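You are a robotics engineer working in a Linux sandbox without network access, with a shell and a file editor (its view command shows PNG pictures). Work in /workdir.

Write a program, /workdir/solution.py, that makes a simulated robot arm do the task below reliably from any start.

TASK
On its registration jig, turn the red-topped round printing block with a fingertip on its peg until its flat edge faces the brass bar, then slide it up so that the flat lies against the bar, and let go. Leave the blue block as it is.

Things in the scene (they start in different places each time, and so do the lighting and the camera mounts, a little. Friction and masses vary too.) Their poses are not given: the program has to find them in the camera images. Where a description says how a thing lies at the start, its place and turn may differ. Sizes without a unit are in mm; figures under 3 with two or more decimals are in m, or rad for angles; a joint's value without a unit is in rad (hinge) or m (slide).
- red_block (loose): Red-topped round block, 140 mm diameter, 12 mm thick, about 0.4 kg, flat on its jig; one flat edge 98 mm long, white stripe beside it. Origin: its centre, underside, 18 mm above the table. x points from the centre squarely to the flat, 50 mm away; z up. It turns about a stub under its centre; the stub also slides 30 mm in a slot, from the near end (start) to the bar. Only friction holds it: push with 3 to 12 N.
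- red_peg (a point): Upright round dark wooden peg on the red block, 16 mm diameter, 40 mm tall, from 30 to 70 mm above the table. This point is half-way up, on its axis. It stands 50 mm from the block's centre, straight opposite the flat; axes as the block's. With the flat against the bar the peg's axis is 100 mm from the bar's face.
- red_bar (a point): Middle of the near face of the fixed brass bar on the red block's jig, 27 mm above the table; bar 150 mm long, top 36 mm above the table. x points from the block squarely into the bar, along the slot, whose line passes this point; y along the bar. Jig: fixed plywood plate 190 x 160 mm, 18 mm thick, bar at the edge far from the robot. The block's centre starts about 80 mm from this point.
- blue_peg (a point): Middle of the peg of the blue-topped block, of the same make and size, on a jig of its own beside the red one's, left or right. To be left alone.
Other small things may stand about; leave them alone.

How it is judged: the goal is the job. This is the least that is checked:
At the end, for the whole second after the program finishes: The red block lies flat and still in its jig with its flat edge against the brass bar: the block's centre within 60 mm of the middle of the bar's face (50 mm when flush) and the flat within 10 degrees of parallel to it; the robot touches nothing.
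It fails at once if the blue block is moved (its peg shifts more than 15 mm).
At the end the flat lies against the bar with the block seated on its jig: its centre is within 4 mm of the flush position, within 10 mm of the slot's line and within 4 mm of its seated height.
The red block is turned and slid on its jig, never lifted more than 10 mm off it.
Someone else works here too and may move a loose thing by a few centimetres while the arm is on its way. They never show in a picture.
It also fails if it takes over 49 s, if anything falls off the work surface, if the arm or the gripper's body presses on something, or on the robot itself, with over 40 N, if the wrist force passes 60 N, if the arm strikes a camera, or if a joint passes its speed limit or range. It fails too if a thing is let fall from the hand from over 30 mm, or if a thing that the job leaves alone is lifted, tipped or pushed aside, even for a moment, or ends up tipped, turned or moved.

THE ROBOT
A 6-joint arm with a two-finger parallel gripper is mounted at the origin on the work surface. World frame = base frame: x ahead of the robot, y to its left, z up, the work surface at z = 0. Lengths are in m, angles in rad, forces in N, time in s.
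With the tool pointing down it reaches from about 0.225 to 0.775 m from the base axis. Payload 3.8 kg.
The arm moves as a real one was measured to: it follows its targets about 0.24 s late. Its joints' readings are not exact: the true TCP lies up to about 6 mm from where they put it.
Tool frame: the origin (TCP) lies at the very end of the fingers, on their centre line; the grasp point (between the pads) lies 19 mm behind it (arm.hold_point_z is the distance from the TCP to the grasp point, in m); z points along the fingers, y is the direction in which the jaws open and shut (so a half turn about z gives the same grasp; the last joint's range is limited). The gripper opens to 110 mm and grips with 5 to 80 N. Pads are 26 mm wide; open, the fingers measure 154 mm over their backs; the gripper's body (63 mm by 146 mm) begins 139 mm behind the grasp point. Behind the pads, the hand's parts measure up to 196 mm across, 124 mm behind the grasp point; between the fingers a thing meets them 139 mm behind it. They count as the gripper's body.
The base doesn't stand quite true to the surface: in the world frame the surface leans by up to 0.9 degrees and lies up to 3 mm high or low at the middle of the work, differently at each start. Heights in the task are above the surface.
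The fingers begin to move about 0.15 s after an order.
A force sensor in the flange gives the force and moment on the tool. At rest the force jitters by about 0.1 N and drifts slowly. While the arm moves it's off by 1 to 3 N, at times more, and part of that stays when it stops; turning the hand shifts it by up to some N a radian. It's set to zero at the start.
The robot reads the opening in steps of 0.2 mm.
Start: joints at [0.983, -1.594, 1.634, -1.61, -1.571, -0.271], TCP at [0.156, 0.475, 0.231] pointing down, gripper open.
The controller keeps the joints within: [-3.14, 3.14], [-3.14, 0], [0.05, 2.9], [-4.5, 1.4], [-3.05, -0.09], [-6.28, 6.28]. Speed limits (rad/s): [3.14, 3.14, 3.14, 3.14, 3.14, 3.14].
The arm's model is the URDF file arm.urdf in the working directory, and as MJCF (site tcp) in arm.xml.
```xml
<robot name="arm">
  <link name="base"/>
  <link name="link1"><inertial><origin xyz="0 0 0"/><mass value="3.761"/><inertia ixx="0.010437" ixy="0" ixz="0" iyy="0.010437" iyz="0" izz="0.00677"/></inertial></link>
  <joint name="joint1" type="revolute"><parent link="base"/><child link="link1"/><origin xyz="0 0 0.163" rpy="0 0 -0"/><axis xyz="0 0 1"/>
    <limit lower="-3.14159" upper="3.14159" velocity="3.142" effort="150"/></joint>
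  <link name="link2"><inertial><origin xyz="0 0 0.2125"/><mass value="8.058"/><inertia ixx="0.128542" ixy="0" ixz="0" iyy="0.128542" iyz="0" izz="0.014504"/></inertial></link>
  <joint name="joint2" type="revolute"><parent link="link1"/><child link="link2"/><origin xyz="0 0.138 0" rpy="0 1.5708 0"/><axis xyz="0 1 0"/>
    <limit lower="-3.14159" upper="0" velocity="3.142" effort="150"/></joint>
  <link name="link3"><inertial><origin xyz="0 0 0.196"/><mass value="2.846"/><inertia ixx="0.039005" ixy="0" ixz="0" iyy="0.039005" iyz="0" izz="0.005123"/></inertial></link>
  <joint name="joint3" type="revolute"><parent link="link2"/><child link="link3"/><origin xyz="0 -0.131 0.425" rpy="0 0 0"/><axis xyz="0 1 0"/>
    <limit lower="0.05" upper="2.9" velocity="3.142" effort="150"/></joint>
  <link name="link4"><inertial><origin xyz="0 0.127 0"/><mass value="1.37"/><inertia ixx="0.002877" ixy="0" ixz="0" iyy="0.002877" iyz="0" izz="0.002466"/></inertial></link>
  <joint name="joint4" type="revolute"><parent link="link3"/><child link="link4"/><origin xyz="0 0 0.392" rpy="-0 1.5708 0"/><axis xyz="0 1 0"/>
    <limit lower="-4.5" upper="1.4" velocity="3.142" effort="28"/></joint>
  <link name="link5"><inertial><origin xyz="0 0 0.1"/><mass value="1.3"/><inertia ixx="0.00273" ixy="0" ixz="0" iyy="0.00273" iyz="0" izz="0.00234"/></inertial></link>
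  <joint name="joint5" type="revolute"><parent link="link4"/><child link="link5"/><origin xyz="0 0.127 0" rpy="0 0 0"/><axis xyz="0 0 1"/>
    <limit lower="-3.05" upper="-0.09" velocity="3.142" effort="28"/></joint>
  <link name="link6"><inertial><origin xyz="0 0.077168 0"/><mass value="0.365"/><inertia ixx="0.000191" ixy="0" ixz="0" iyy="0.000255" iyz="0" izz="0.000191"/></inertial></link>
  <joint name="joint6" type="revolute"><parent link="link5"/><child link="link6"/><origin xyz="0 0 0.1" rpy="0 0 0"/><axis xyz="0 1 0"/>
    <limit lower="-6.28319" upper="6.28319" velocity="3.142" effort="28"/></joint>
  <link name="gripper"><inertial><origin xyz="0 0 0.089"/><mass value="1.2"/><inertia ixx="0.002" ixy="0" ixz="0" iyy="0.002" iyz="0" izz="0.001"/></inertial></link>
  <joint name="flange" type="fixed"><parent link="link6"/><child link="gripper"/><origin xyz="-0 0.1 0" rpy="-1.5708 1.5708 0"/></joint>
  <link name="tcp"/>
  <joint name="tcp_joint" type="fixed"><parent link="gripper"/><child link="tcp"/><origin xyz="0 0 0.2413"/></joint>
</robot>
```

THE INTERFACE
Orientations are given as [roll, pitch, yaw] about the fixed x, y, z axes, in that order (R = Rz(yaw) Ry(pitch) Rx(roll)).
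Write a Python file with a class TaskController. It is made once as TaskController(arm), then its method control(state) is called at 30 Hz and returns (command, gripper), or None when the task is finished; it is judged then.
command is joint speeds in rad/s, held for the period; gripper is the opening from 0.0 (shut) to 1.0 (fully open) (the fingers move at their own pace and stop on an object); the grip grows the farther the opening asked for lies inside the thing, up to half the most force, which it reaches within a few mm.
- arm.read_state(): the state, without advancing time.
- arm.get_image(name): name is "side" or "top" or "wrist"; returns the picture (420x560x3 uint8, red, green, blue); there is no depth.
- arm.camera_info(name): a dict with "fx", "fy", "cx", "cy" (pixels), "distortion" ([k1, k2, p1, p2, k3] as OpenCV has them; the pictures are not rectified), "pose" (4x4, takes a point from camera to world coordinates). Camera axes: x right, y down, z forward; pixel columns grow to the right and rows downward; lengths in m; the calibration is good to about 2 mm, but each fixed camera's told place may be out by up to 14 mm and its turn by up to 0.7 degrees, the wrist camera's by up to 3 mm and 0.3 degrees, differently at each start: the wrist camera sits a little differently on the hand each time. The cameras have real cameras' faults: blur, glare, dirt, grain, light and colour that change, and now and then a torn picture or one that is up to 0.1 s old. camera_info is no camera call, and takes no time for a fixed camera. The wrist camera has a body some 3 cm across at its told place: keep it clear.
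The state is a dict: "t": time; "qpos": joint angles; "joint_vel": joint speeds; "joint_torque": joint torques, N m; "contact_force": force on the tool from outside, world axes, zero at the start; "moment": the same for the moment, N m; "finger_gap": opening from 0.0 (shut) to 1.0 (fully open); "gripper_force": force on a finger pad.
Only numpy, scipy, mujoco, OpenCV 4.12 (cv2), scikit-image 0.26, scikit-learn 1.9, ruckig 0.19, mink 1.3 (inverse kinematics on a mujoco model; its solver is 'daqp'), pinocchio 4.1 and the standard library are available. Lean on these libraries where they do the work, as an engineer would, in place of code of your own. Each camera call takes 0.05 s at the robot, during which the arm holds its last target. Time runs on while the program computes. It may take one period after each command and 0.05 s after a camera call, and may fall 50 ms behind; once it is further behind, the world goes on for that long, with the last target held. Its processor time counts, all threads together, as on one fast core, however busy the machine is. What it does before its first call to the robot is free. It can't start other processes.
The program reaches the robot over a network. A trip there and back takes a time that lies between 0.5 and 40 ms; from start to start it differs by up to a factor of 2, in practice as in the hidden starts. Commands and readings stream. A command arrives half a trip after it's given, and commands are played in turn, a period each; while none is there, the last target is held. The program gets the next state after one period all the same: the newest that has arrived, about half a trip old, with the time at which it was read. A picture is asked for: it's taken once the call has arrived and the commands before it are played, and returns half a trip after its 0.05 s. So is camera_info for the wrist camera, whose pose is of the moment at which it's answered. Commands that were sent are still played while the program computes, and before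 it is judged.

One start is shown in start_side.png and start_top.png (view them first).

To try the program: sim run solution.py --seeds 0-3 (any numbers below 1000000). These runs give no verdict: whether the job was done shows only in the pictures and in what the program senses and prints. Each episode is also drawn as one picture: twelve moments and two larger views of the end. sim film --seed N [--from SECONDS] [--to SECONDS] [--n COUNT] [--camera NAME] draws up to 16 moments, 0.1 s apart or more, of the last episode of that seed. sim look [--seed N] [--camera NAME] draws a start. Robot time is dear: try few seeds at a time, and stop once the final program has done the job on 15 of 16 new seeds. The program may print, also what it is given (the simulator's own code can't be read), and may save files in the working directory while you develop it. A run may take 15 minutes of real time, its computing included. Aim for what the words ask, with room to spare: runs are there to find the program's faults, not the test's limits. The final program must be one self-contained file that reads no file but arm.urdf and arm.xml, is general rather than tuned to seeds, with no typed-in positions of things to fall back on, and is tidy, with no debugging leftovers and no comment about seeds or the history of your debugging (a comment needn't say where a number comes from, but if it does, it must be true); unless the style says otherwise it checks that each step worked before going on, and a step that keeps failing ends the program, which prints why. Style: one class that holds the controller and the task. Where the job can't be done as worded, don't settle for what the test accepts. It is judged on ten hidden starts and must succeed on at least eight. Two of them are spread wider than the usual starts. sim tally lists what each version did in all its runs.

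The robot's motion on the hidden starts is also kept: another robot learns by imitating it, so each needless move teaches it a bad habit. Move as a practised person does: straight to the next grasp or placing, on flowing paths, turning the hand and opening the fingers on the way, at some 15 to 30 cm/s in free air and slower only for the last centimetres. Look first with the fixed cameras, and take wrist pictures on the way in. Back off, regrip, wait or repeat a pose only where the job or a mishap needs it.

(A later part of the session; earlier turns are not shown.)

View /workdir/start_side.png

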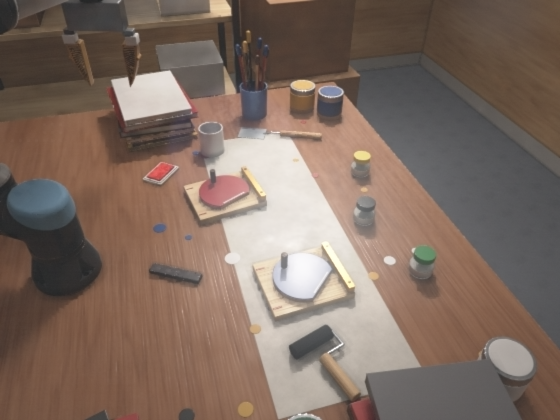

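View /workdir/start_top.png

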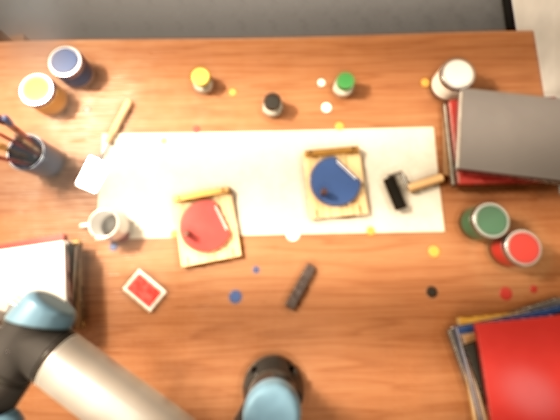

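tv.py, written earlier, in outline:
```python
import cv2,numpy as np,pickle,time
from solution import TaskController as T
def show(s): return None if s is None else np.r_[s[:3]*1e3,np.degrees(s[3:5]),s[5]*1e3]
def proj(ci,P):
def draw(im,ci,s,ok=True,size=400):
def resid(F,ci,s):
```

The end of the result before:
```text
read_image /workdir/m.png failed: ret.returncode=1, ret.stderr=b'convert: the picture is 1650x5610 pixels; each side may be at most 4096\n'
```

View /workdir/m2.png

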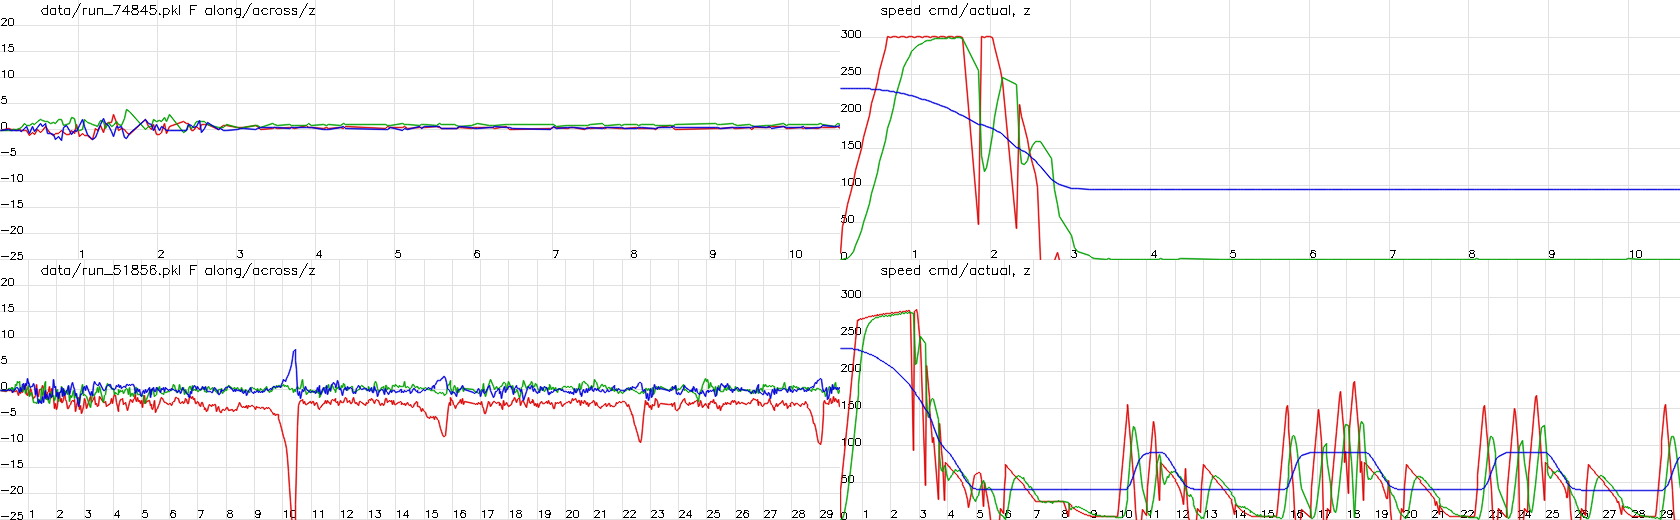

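```bash
cd /workdir; python3 -c "
from tv import *
A=pickle.load(open('data/run_74845.pkl','rb'))[0]; B,tr=pickle.load(open('data/run_51856.pkl','rb'))
L=[]
for p in [A[1],A[2],A[4],B[0],B[2],B[3],B[7],B[8],B[13]]:
    im=p['im'].copy(); s0,s=p['fits'][-1]
    for q in proj(p['cam'],c.place_probes(s0 if s is None else s,p['cam'])[0]): cv2.circle(im,tuple(int(round(v)) for v in q),0,(0,255,0),-1)
    if p['wrist']: cv2.polylines(im,[c.HAND_IN_PICTURE],True,(0,255,255))
    L.append(im)
tile(L,3)
for r in tr[(tr[:,0]>4.4)&(tr[:,0]<10.2)][::3]: print(r[0].round(2), c.rotate(r[1:3]-(.4632,-.145),.246)*1e3, c.rotate(r[5:7]-(.4632,-.145),.246)*1e3, c.rotate(r[9:11],.246),r[11].round(1))
"
```

View /workdir/m.png

```text
4.41 [-27.44 -50.62] [-26.97 -50.56] [-2.61 -0.32] 0.6
4.51 [-27.6 -50.4] [-27.12 -50.67] [-3.93  0.02] 1.1
4.61 [-28.02 -49.7 ] [-27.25 -50.67] [-1.92 -1.23] 0.9
4.71 [-29.38 -47.34] [-27.42 -50.44] [-1.87 -1.29] 1.1
4.81 [-31.33 -45.96] [-27.91 -49.84] [-1.71  0.41] -0.7
4.91 [-34.77 -43.02] [-28.82 -48.58] [-2.15 -0.95] -0.3
5.01 [-38.9 -38.5] [-30.41 -47.02] [-1.95 -0.99] -1.2
5.11 [-42.56 -33.36] [-32.91 -44.67] [-1.03 -2.68] -0.7
5.28 [-45.84 -28.64] [-38.51 -38.41] [-2.11 -0.32] 0.5
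5.38 [-48.27 -25.13] [-41.23 -34.85] [-3.44  0.08] -0.3
5.48 [-49.26 -23.27] [-43.78 -31.4 ] [-2.1  -1.23] -0.3
5.58 [-49.27 -23.24] [-46.07 -28.12] [-3.57  0.48] 0.3
5.68 [-49.27 -23.24] [-47.68 -25.71] [-1.91 -0.56] -0.5
5.78 [-49.27 -23.24] [-48.54 -24.43] [-2.09 -0.89] 0.5
5.95 [-50.25 -24.38] [-49.08 -23.58] [-2.88 -0.28] -0.2
6.05 [-55.64 -26.87] [-49.24 -23.55] [-2.9  -0.07] 0.4
6.15 [-62.69 -27.59] [-50.28 -24.2 ] [-2.14  0.99] 0.0
6.25 [-69.22 -26.63] [-53.59 -25.53] [-1.38 -0.47] -0.0
6.35 [-74.95 -24.36] [-58.66 -26.47] [-2.38  1.11] -0.1
6.45 [-79.63 -21.06] [-64.43 -26.44] [-2.14  0.07] 0.5
6.55 [-83.08 -17.04] [-70.15 -25.15] [-1.59  0.04] -0.3
6.65 [-85.15 -12.65] [-75.26 -22.72] [-2.65 -0.33] -0.9
6.75 [-85.82  -8.3 ] [-79.42 -19.5 ] [-1.33  0.74] -0.2
6.85 [-85.06  -4.45] [-82.37 -15.69] [-1.84 -0.01] 0.5
6.95 [-82.99  -1.77] [-84.08 -11.62] [-2.6   0.25] 0.0
7.05 [-80.3   -0.83] [-84.41  -7.77] [-2.92  0.08] 0.1
7.15 [-77.8   -0.82] [-83.46  -4.67] [-2.36  0.52] 0.6
7.25 [-75.3   -0.82] [-81.72  -2.71] [-3.77 -0.25] 0.1
7.35 [-72.8   -0.82] [-79.54  -1.69] [-3.91  0.56] -0.2
7.45 [-70.3   -0.82] [-77.17  -1.23] [-2.94  0.17] -0.2
7.55 [-67.8   -0.82] [-74.74  -1.03] [-3.02 -0.06] 0.1
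7.65 [-65.3   -0.82] [-72.28  -0.91] [-4.08 -0.37] -0.0
7.75 [-62.8   -0.82] [-69.85  -0.88] [-3.92  0.12] -0.9
7.85 [-60.3   -0.82] [-67.37  -0.88] [-4.1  -0.27] -0.3
7.95 [-57.8   -0.82] [-64.86  -0.85] [-3.95 -0.33] 0.1
8.05 [-55.3   -0.82] [-62.36  -0.84] [-3.45  0.65] 0.4
8.27 [-52.95  -0.82] [-57.44  -0.85] [-4.08  0.29] -0.3
8.37 [-51.    -0.82] [-56.01  -0.83] [-4.03  0.28] 0.1
8.47 [-49.4   -0.82] [-54.33  -0.83] [-2.46  0.05] -0.1
8.57 [-48.07  -0.82] [-52.56  -0.82] [-3.28 -0.16] -0.4
8.67 [-46.98  -0.82] [-50.87  -0.83] [-3.22  0.09] -0.0
8.77 [-46.07  -0.82] [-49.38  -0.85] [-3.54 -0.26] -0.8
8.87 [-45.32  -0.82] [-48.1   -0.83] [-3.18  0.18] 0.4
8.97 [-44.7   -0.82] [-47.03  -0.84] [-3.19  0.21] -0.6
9.07 [-44.19  -0.82] [-46.13  -0.85] [-3.2  -0.05] -0.2
9.17 [-43.69  -0.82] [-45.41  -0.83] [-3.32 -0.27] -0.3
9.27 [-43.19  -0.82] [-44.77  -0.82] [-3.33 -0.07] -0.4
9.37 [-42.69  -0.82] [-44.21  -0.82] [-3.66  0.32] -0.3
9.47 [-42.19  -0.82] [-43.69  -0.82] [-3.57  0.05] -0.1
9.57 [-41.69  -0.82] [-43.19  -0.81] [-3.78 -0.09] 0.2
9.67 [-41.19  -0.82] [-42.75  -0.79] [-4.64  0.66] 0.6
9.77 [-40.69  -0.82] [-42.27  -0.77] [-4.62  0.79] 0.7
9.87 [-40.19  -0.82] [-41.8   -0.74] [-5.55  0.93] 0.7
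9.97 [-39.69  -0.82] [-41.47  -0.72] [-7.36  0.61] 1.1
10.07 [-36.84  -0.82] [-41.2   -0.69] [-9.5   0.65] 1.9
10.17 [-32.49  -0.82] [-40.8   -0.66] [-13.09   0.86] 2.7
```

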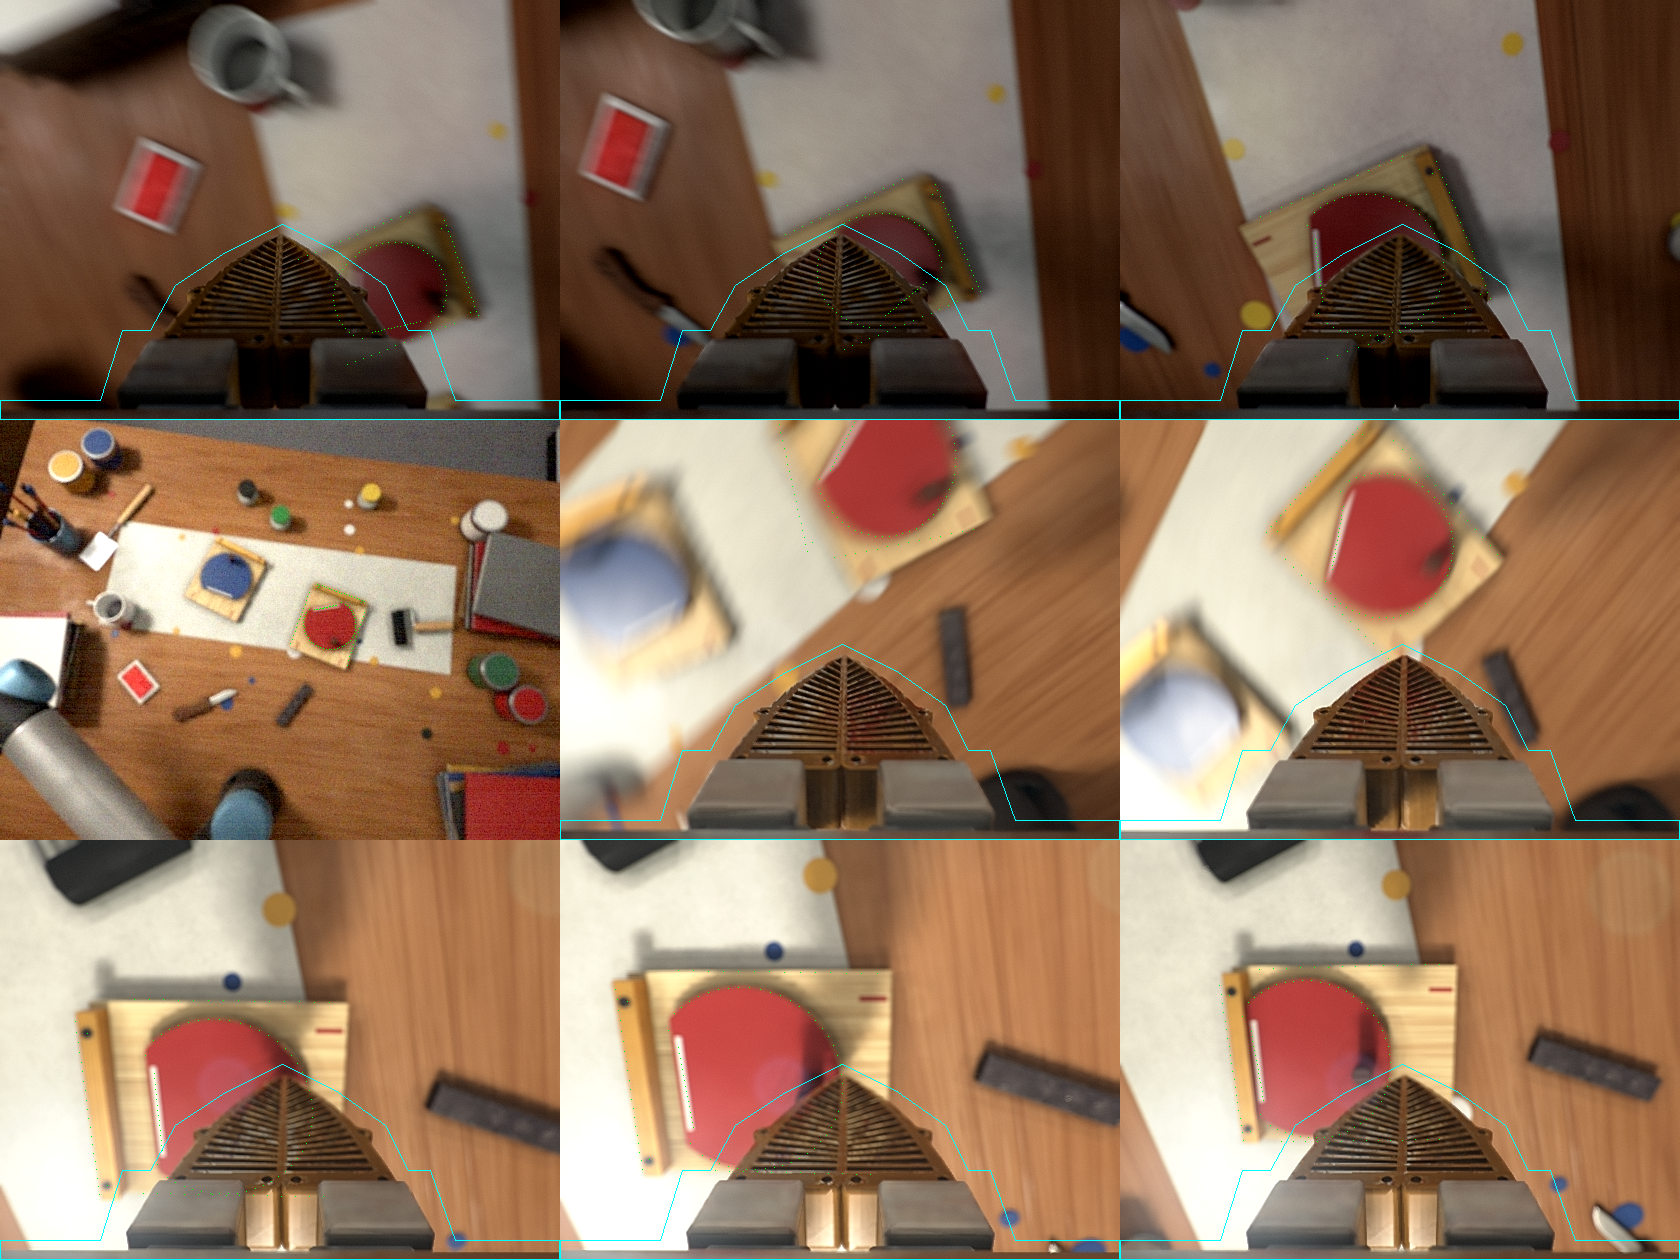

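```bash
cd /workdir; python3 -c "
from tv import *
np.set_printoptions(precision=1,linewidth=220)
A=pickle.load(open('data/run_74845.pkl','rb'))[0]; B,tr=pickle.load(open('data/run_51856.pkl','rb'))
L=[]
for p,s in [(A[4],None),(B[0],None),(B[7],B[7]['fits'][-1][1]),(B[8],None),(B[13],B[18]['fits'][-1][1])]:
    if s is None: s=p['fits'][-1][0]
    F=c.features(p['im'],p['wrist']); P,N=c.place_probes(s,p['cam']); o,v,f=c.find_edges(F,p['cam'],P,N,0.006,0.001); o=np.where(f,o*1e3,np.nan)
    print(show(s))
    for k in [slice(0,44),slice(46,62),slice(62,82),slice(82,96),slice(98,112),[96,97,112,113]]: print('  ',o[k])
    for im in (p['im'],F[...,[0]*3]+100,F[...,[2]*3]*2): L.append(draw(np.clip(np.nan_to_num(im),0,255).astype(np.uint8),p['cam'],s,size=330))
tile(L[0::3]+L[1::3]+L[2::3],5)
"
```

View /workdir/m.png

```text
[490.4 133.6  29.6 170.   10.   80. ]
   [nan nan nan nan nan nan nan nan nan nan nan nan nan nan nan nan nan nan nan nan nan nan nan nan nan nan nan nan 0.1 0.3 0.3 0.5 0.8 0.6 0.8 0.9 1.  0.8 0.6 0.9 0.6 0.7 0.5 0.3]
   [-1.  -0.8 -0.6 -0.4 -0.1  0.1  nan  nan  nan  nan  nan  nan  nan  nan  nan  nan]
   [ nan  nan  nan  nan  nan  nan  nan  nan  0.1 -0.   0.5 -0.1  0.2 -0.2 -0.3 -0.6 -0.7 -0.9 -1.  -1.4]
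   [nan nan nan nan nan nan nan nan nan nan nan nan nan nan]
   [-1.6 -1.  -0.8  0.3 -0.1 -0.2  0.3  1.2  0.7  0.9  1.1  1.4  1.7  1.7]
   [ nan  nan -1.8  2.6]
[ 473.  -142.    30.    20.   -12.5   76.2]
   [-1.2 -1.  -1.7 -1.5 -2.4 -0.8 -0.8 -0.8 -1.  -0.8 -0.7 -0.6 -0.7  0.1  0.7  0.5  0.5  0.8  0.1  0.6  1.2  1.3  1.2  0.7  0.4  0.3  0.1  0.4 -0.1  0.2 -0.3 -0.8 -0.2 -0.4 -0.5 -0.9 -0.8  0.2  0.1 -0.3 -1.  -0.7 -1.8
 -2.4]
   [-0.6 -0.7 -2.4 -2.8 -2.5 -2.8 -2.4 -1.4 -1.1 -1.  -1.  -0.5  1.3 -0.  -0.5 -0.2]
   [-2.1 -1.9 -0.   1.   0.5  0.3 -1.7 -0.4 -0.3 -1.  -1.8 -1.   0.3 -0.6 -0.7 -0.7 -1.2 -0.6 -0.6 -2.2]
   [nan nan 5.2 5.7 1.6 2.7 5.1 nan 5.1 4.6 3.8 nan nan 4.7]
   [ 4.   6.   1.2  0.8  3.   1.9  4.   5.2  nan  nan  0.2 -1.1  4.1 -0.4]
   [ 3.8 -1.4 -4.7 -0.4]
[ 463.2 -144.9   26.1  -13.1  -14.1   80.5]
   [ nan  nan  nan  nan  nan  nan  nan  nan  nan  nan  nan  nan  nan  nan  nan  nan  nan  nan  nan  nan  nan  nan  nan  nan  nan  nan  nan  nan  nan -0.7 -0.2 -0.2 -0.1  0.2  0.  -0.  -0.1 -0.2 -0.2 -0.   0.1  0.  -0.1
 -0.2]
   [ 0.   0.1  0.1  0.   0.   0.  -0.1 -0.1 -0.1 -0.1 -0.1  nan  nan  nan  nan  nan]
   [-1.8 -0.9 -1.8 -1.7 -1.7 -1.7 -1.7 -1.7 -1.7 -1.7 -1.6 -1.4 -1.6 -1.4 -1.2 -1.  -1.1 -0.7  1.  -1.2]
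   [ 1.6  1.  -1.1  0.1  0.4  0.5 -0.2 -0.3 -0.   0.3  0.7  0.7  0.4  0.3]
   [nan nan nan nan nan nan nan nan nan nan nan nan nan nan]
   [ 0.3 -0.2  nan  0.2]
[ 473.2 -146.9   26.   -10.   -15.    68.8]
   [-0.   nan  nan  nan  nan  nan  nan  nan  nan  nan  nan  nan  nan  nan  nan  nan  nan  nan  nan  nan  nan  nan  nan  nan -1.4 -1.2 -1.  -0.7 -0.6 -0.5 -0.1 -0.1  0.   0.1  0.2  0.2  0.2  0.3  0.4  0.5  0.5  0.6  0.4
  0.2]
   [-0.9 -0.6 -0.3 -0.1  0.1  0.3  0.5  0.8  1.   1.3  1.5  1.8  2.   2.2  2.4  2.6]
   [ 0.7  nan  0.4  0.4  0.3  0.1 -0.1 -0.1 -0.2 -0.4 -0.4 -0.4 -0.4 -0.2 -0.2 -0.3 -0.4  0.7  2.1  0.7]
   [ 4.4  4.2  2.9  2.8  2.9  2.9  2.9  2.2  1.5  1.4  1.6  1.6  0.8 -0.7]
   [nan nan nan nan nan nan nan nan nan nan nan nan nan nan]
   [2.8 0.4 0.8 0.8]
[ 493.5 -152.    23.4  -14.   -13.8   50.3]
   [ 0.6  0.7  0.7  0.7  nan  nan  nan  nan  nan  nan  nan  nan  nan  nan  nan  nan  nan  nan  nan  nan  nan  nan  0.2  0.4  0.5  0.6  0.7  0.6  0.6  0.5  0.4  0.4  0.4  0.3  0.1 -0.  -0.  -0.1 -0.3 -0.2 -0.1 -0.1 -0.1
 -0.2]
   [-0.   0.   0.   0.   0.   0.1  0.1  0.1  0.1  0.1  0.1  0.1  0.2  0.2  0.2  0.2]
   [-1.7 -0.7 -1.5 -1.3 -1.2 -1.2 -1.3 -1.2 -1.1 -1.2 -1.  -1.  -1.  -1.  -0.8 -0.7 -0.8 -0.5  2.  -0.5]
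   [3.2 2.9 1.  1.4 2.2 2.4 2.7 1.9 1.4 0.7 0.5 1.3 2.6 2.4]
   [nan nan nan nan nan nan nan nan nan nan nan nan nan 0.7]
   [ 0.4 -0.5  1.1  0.6]
```

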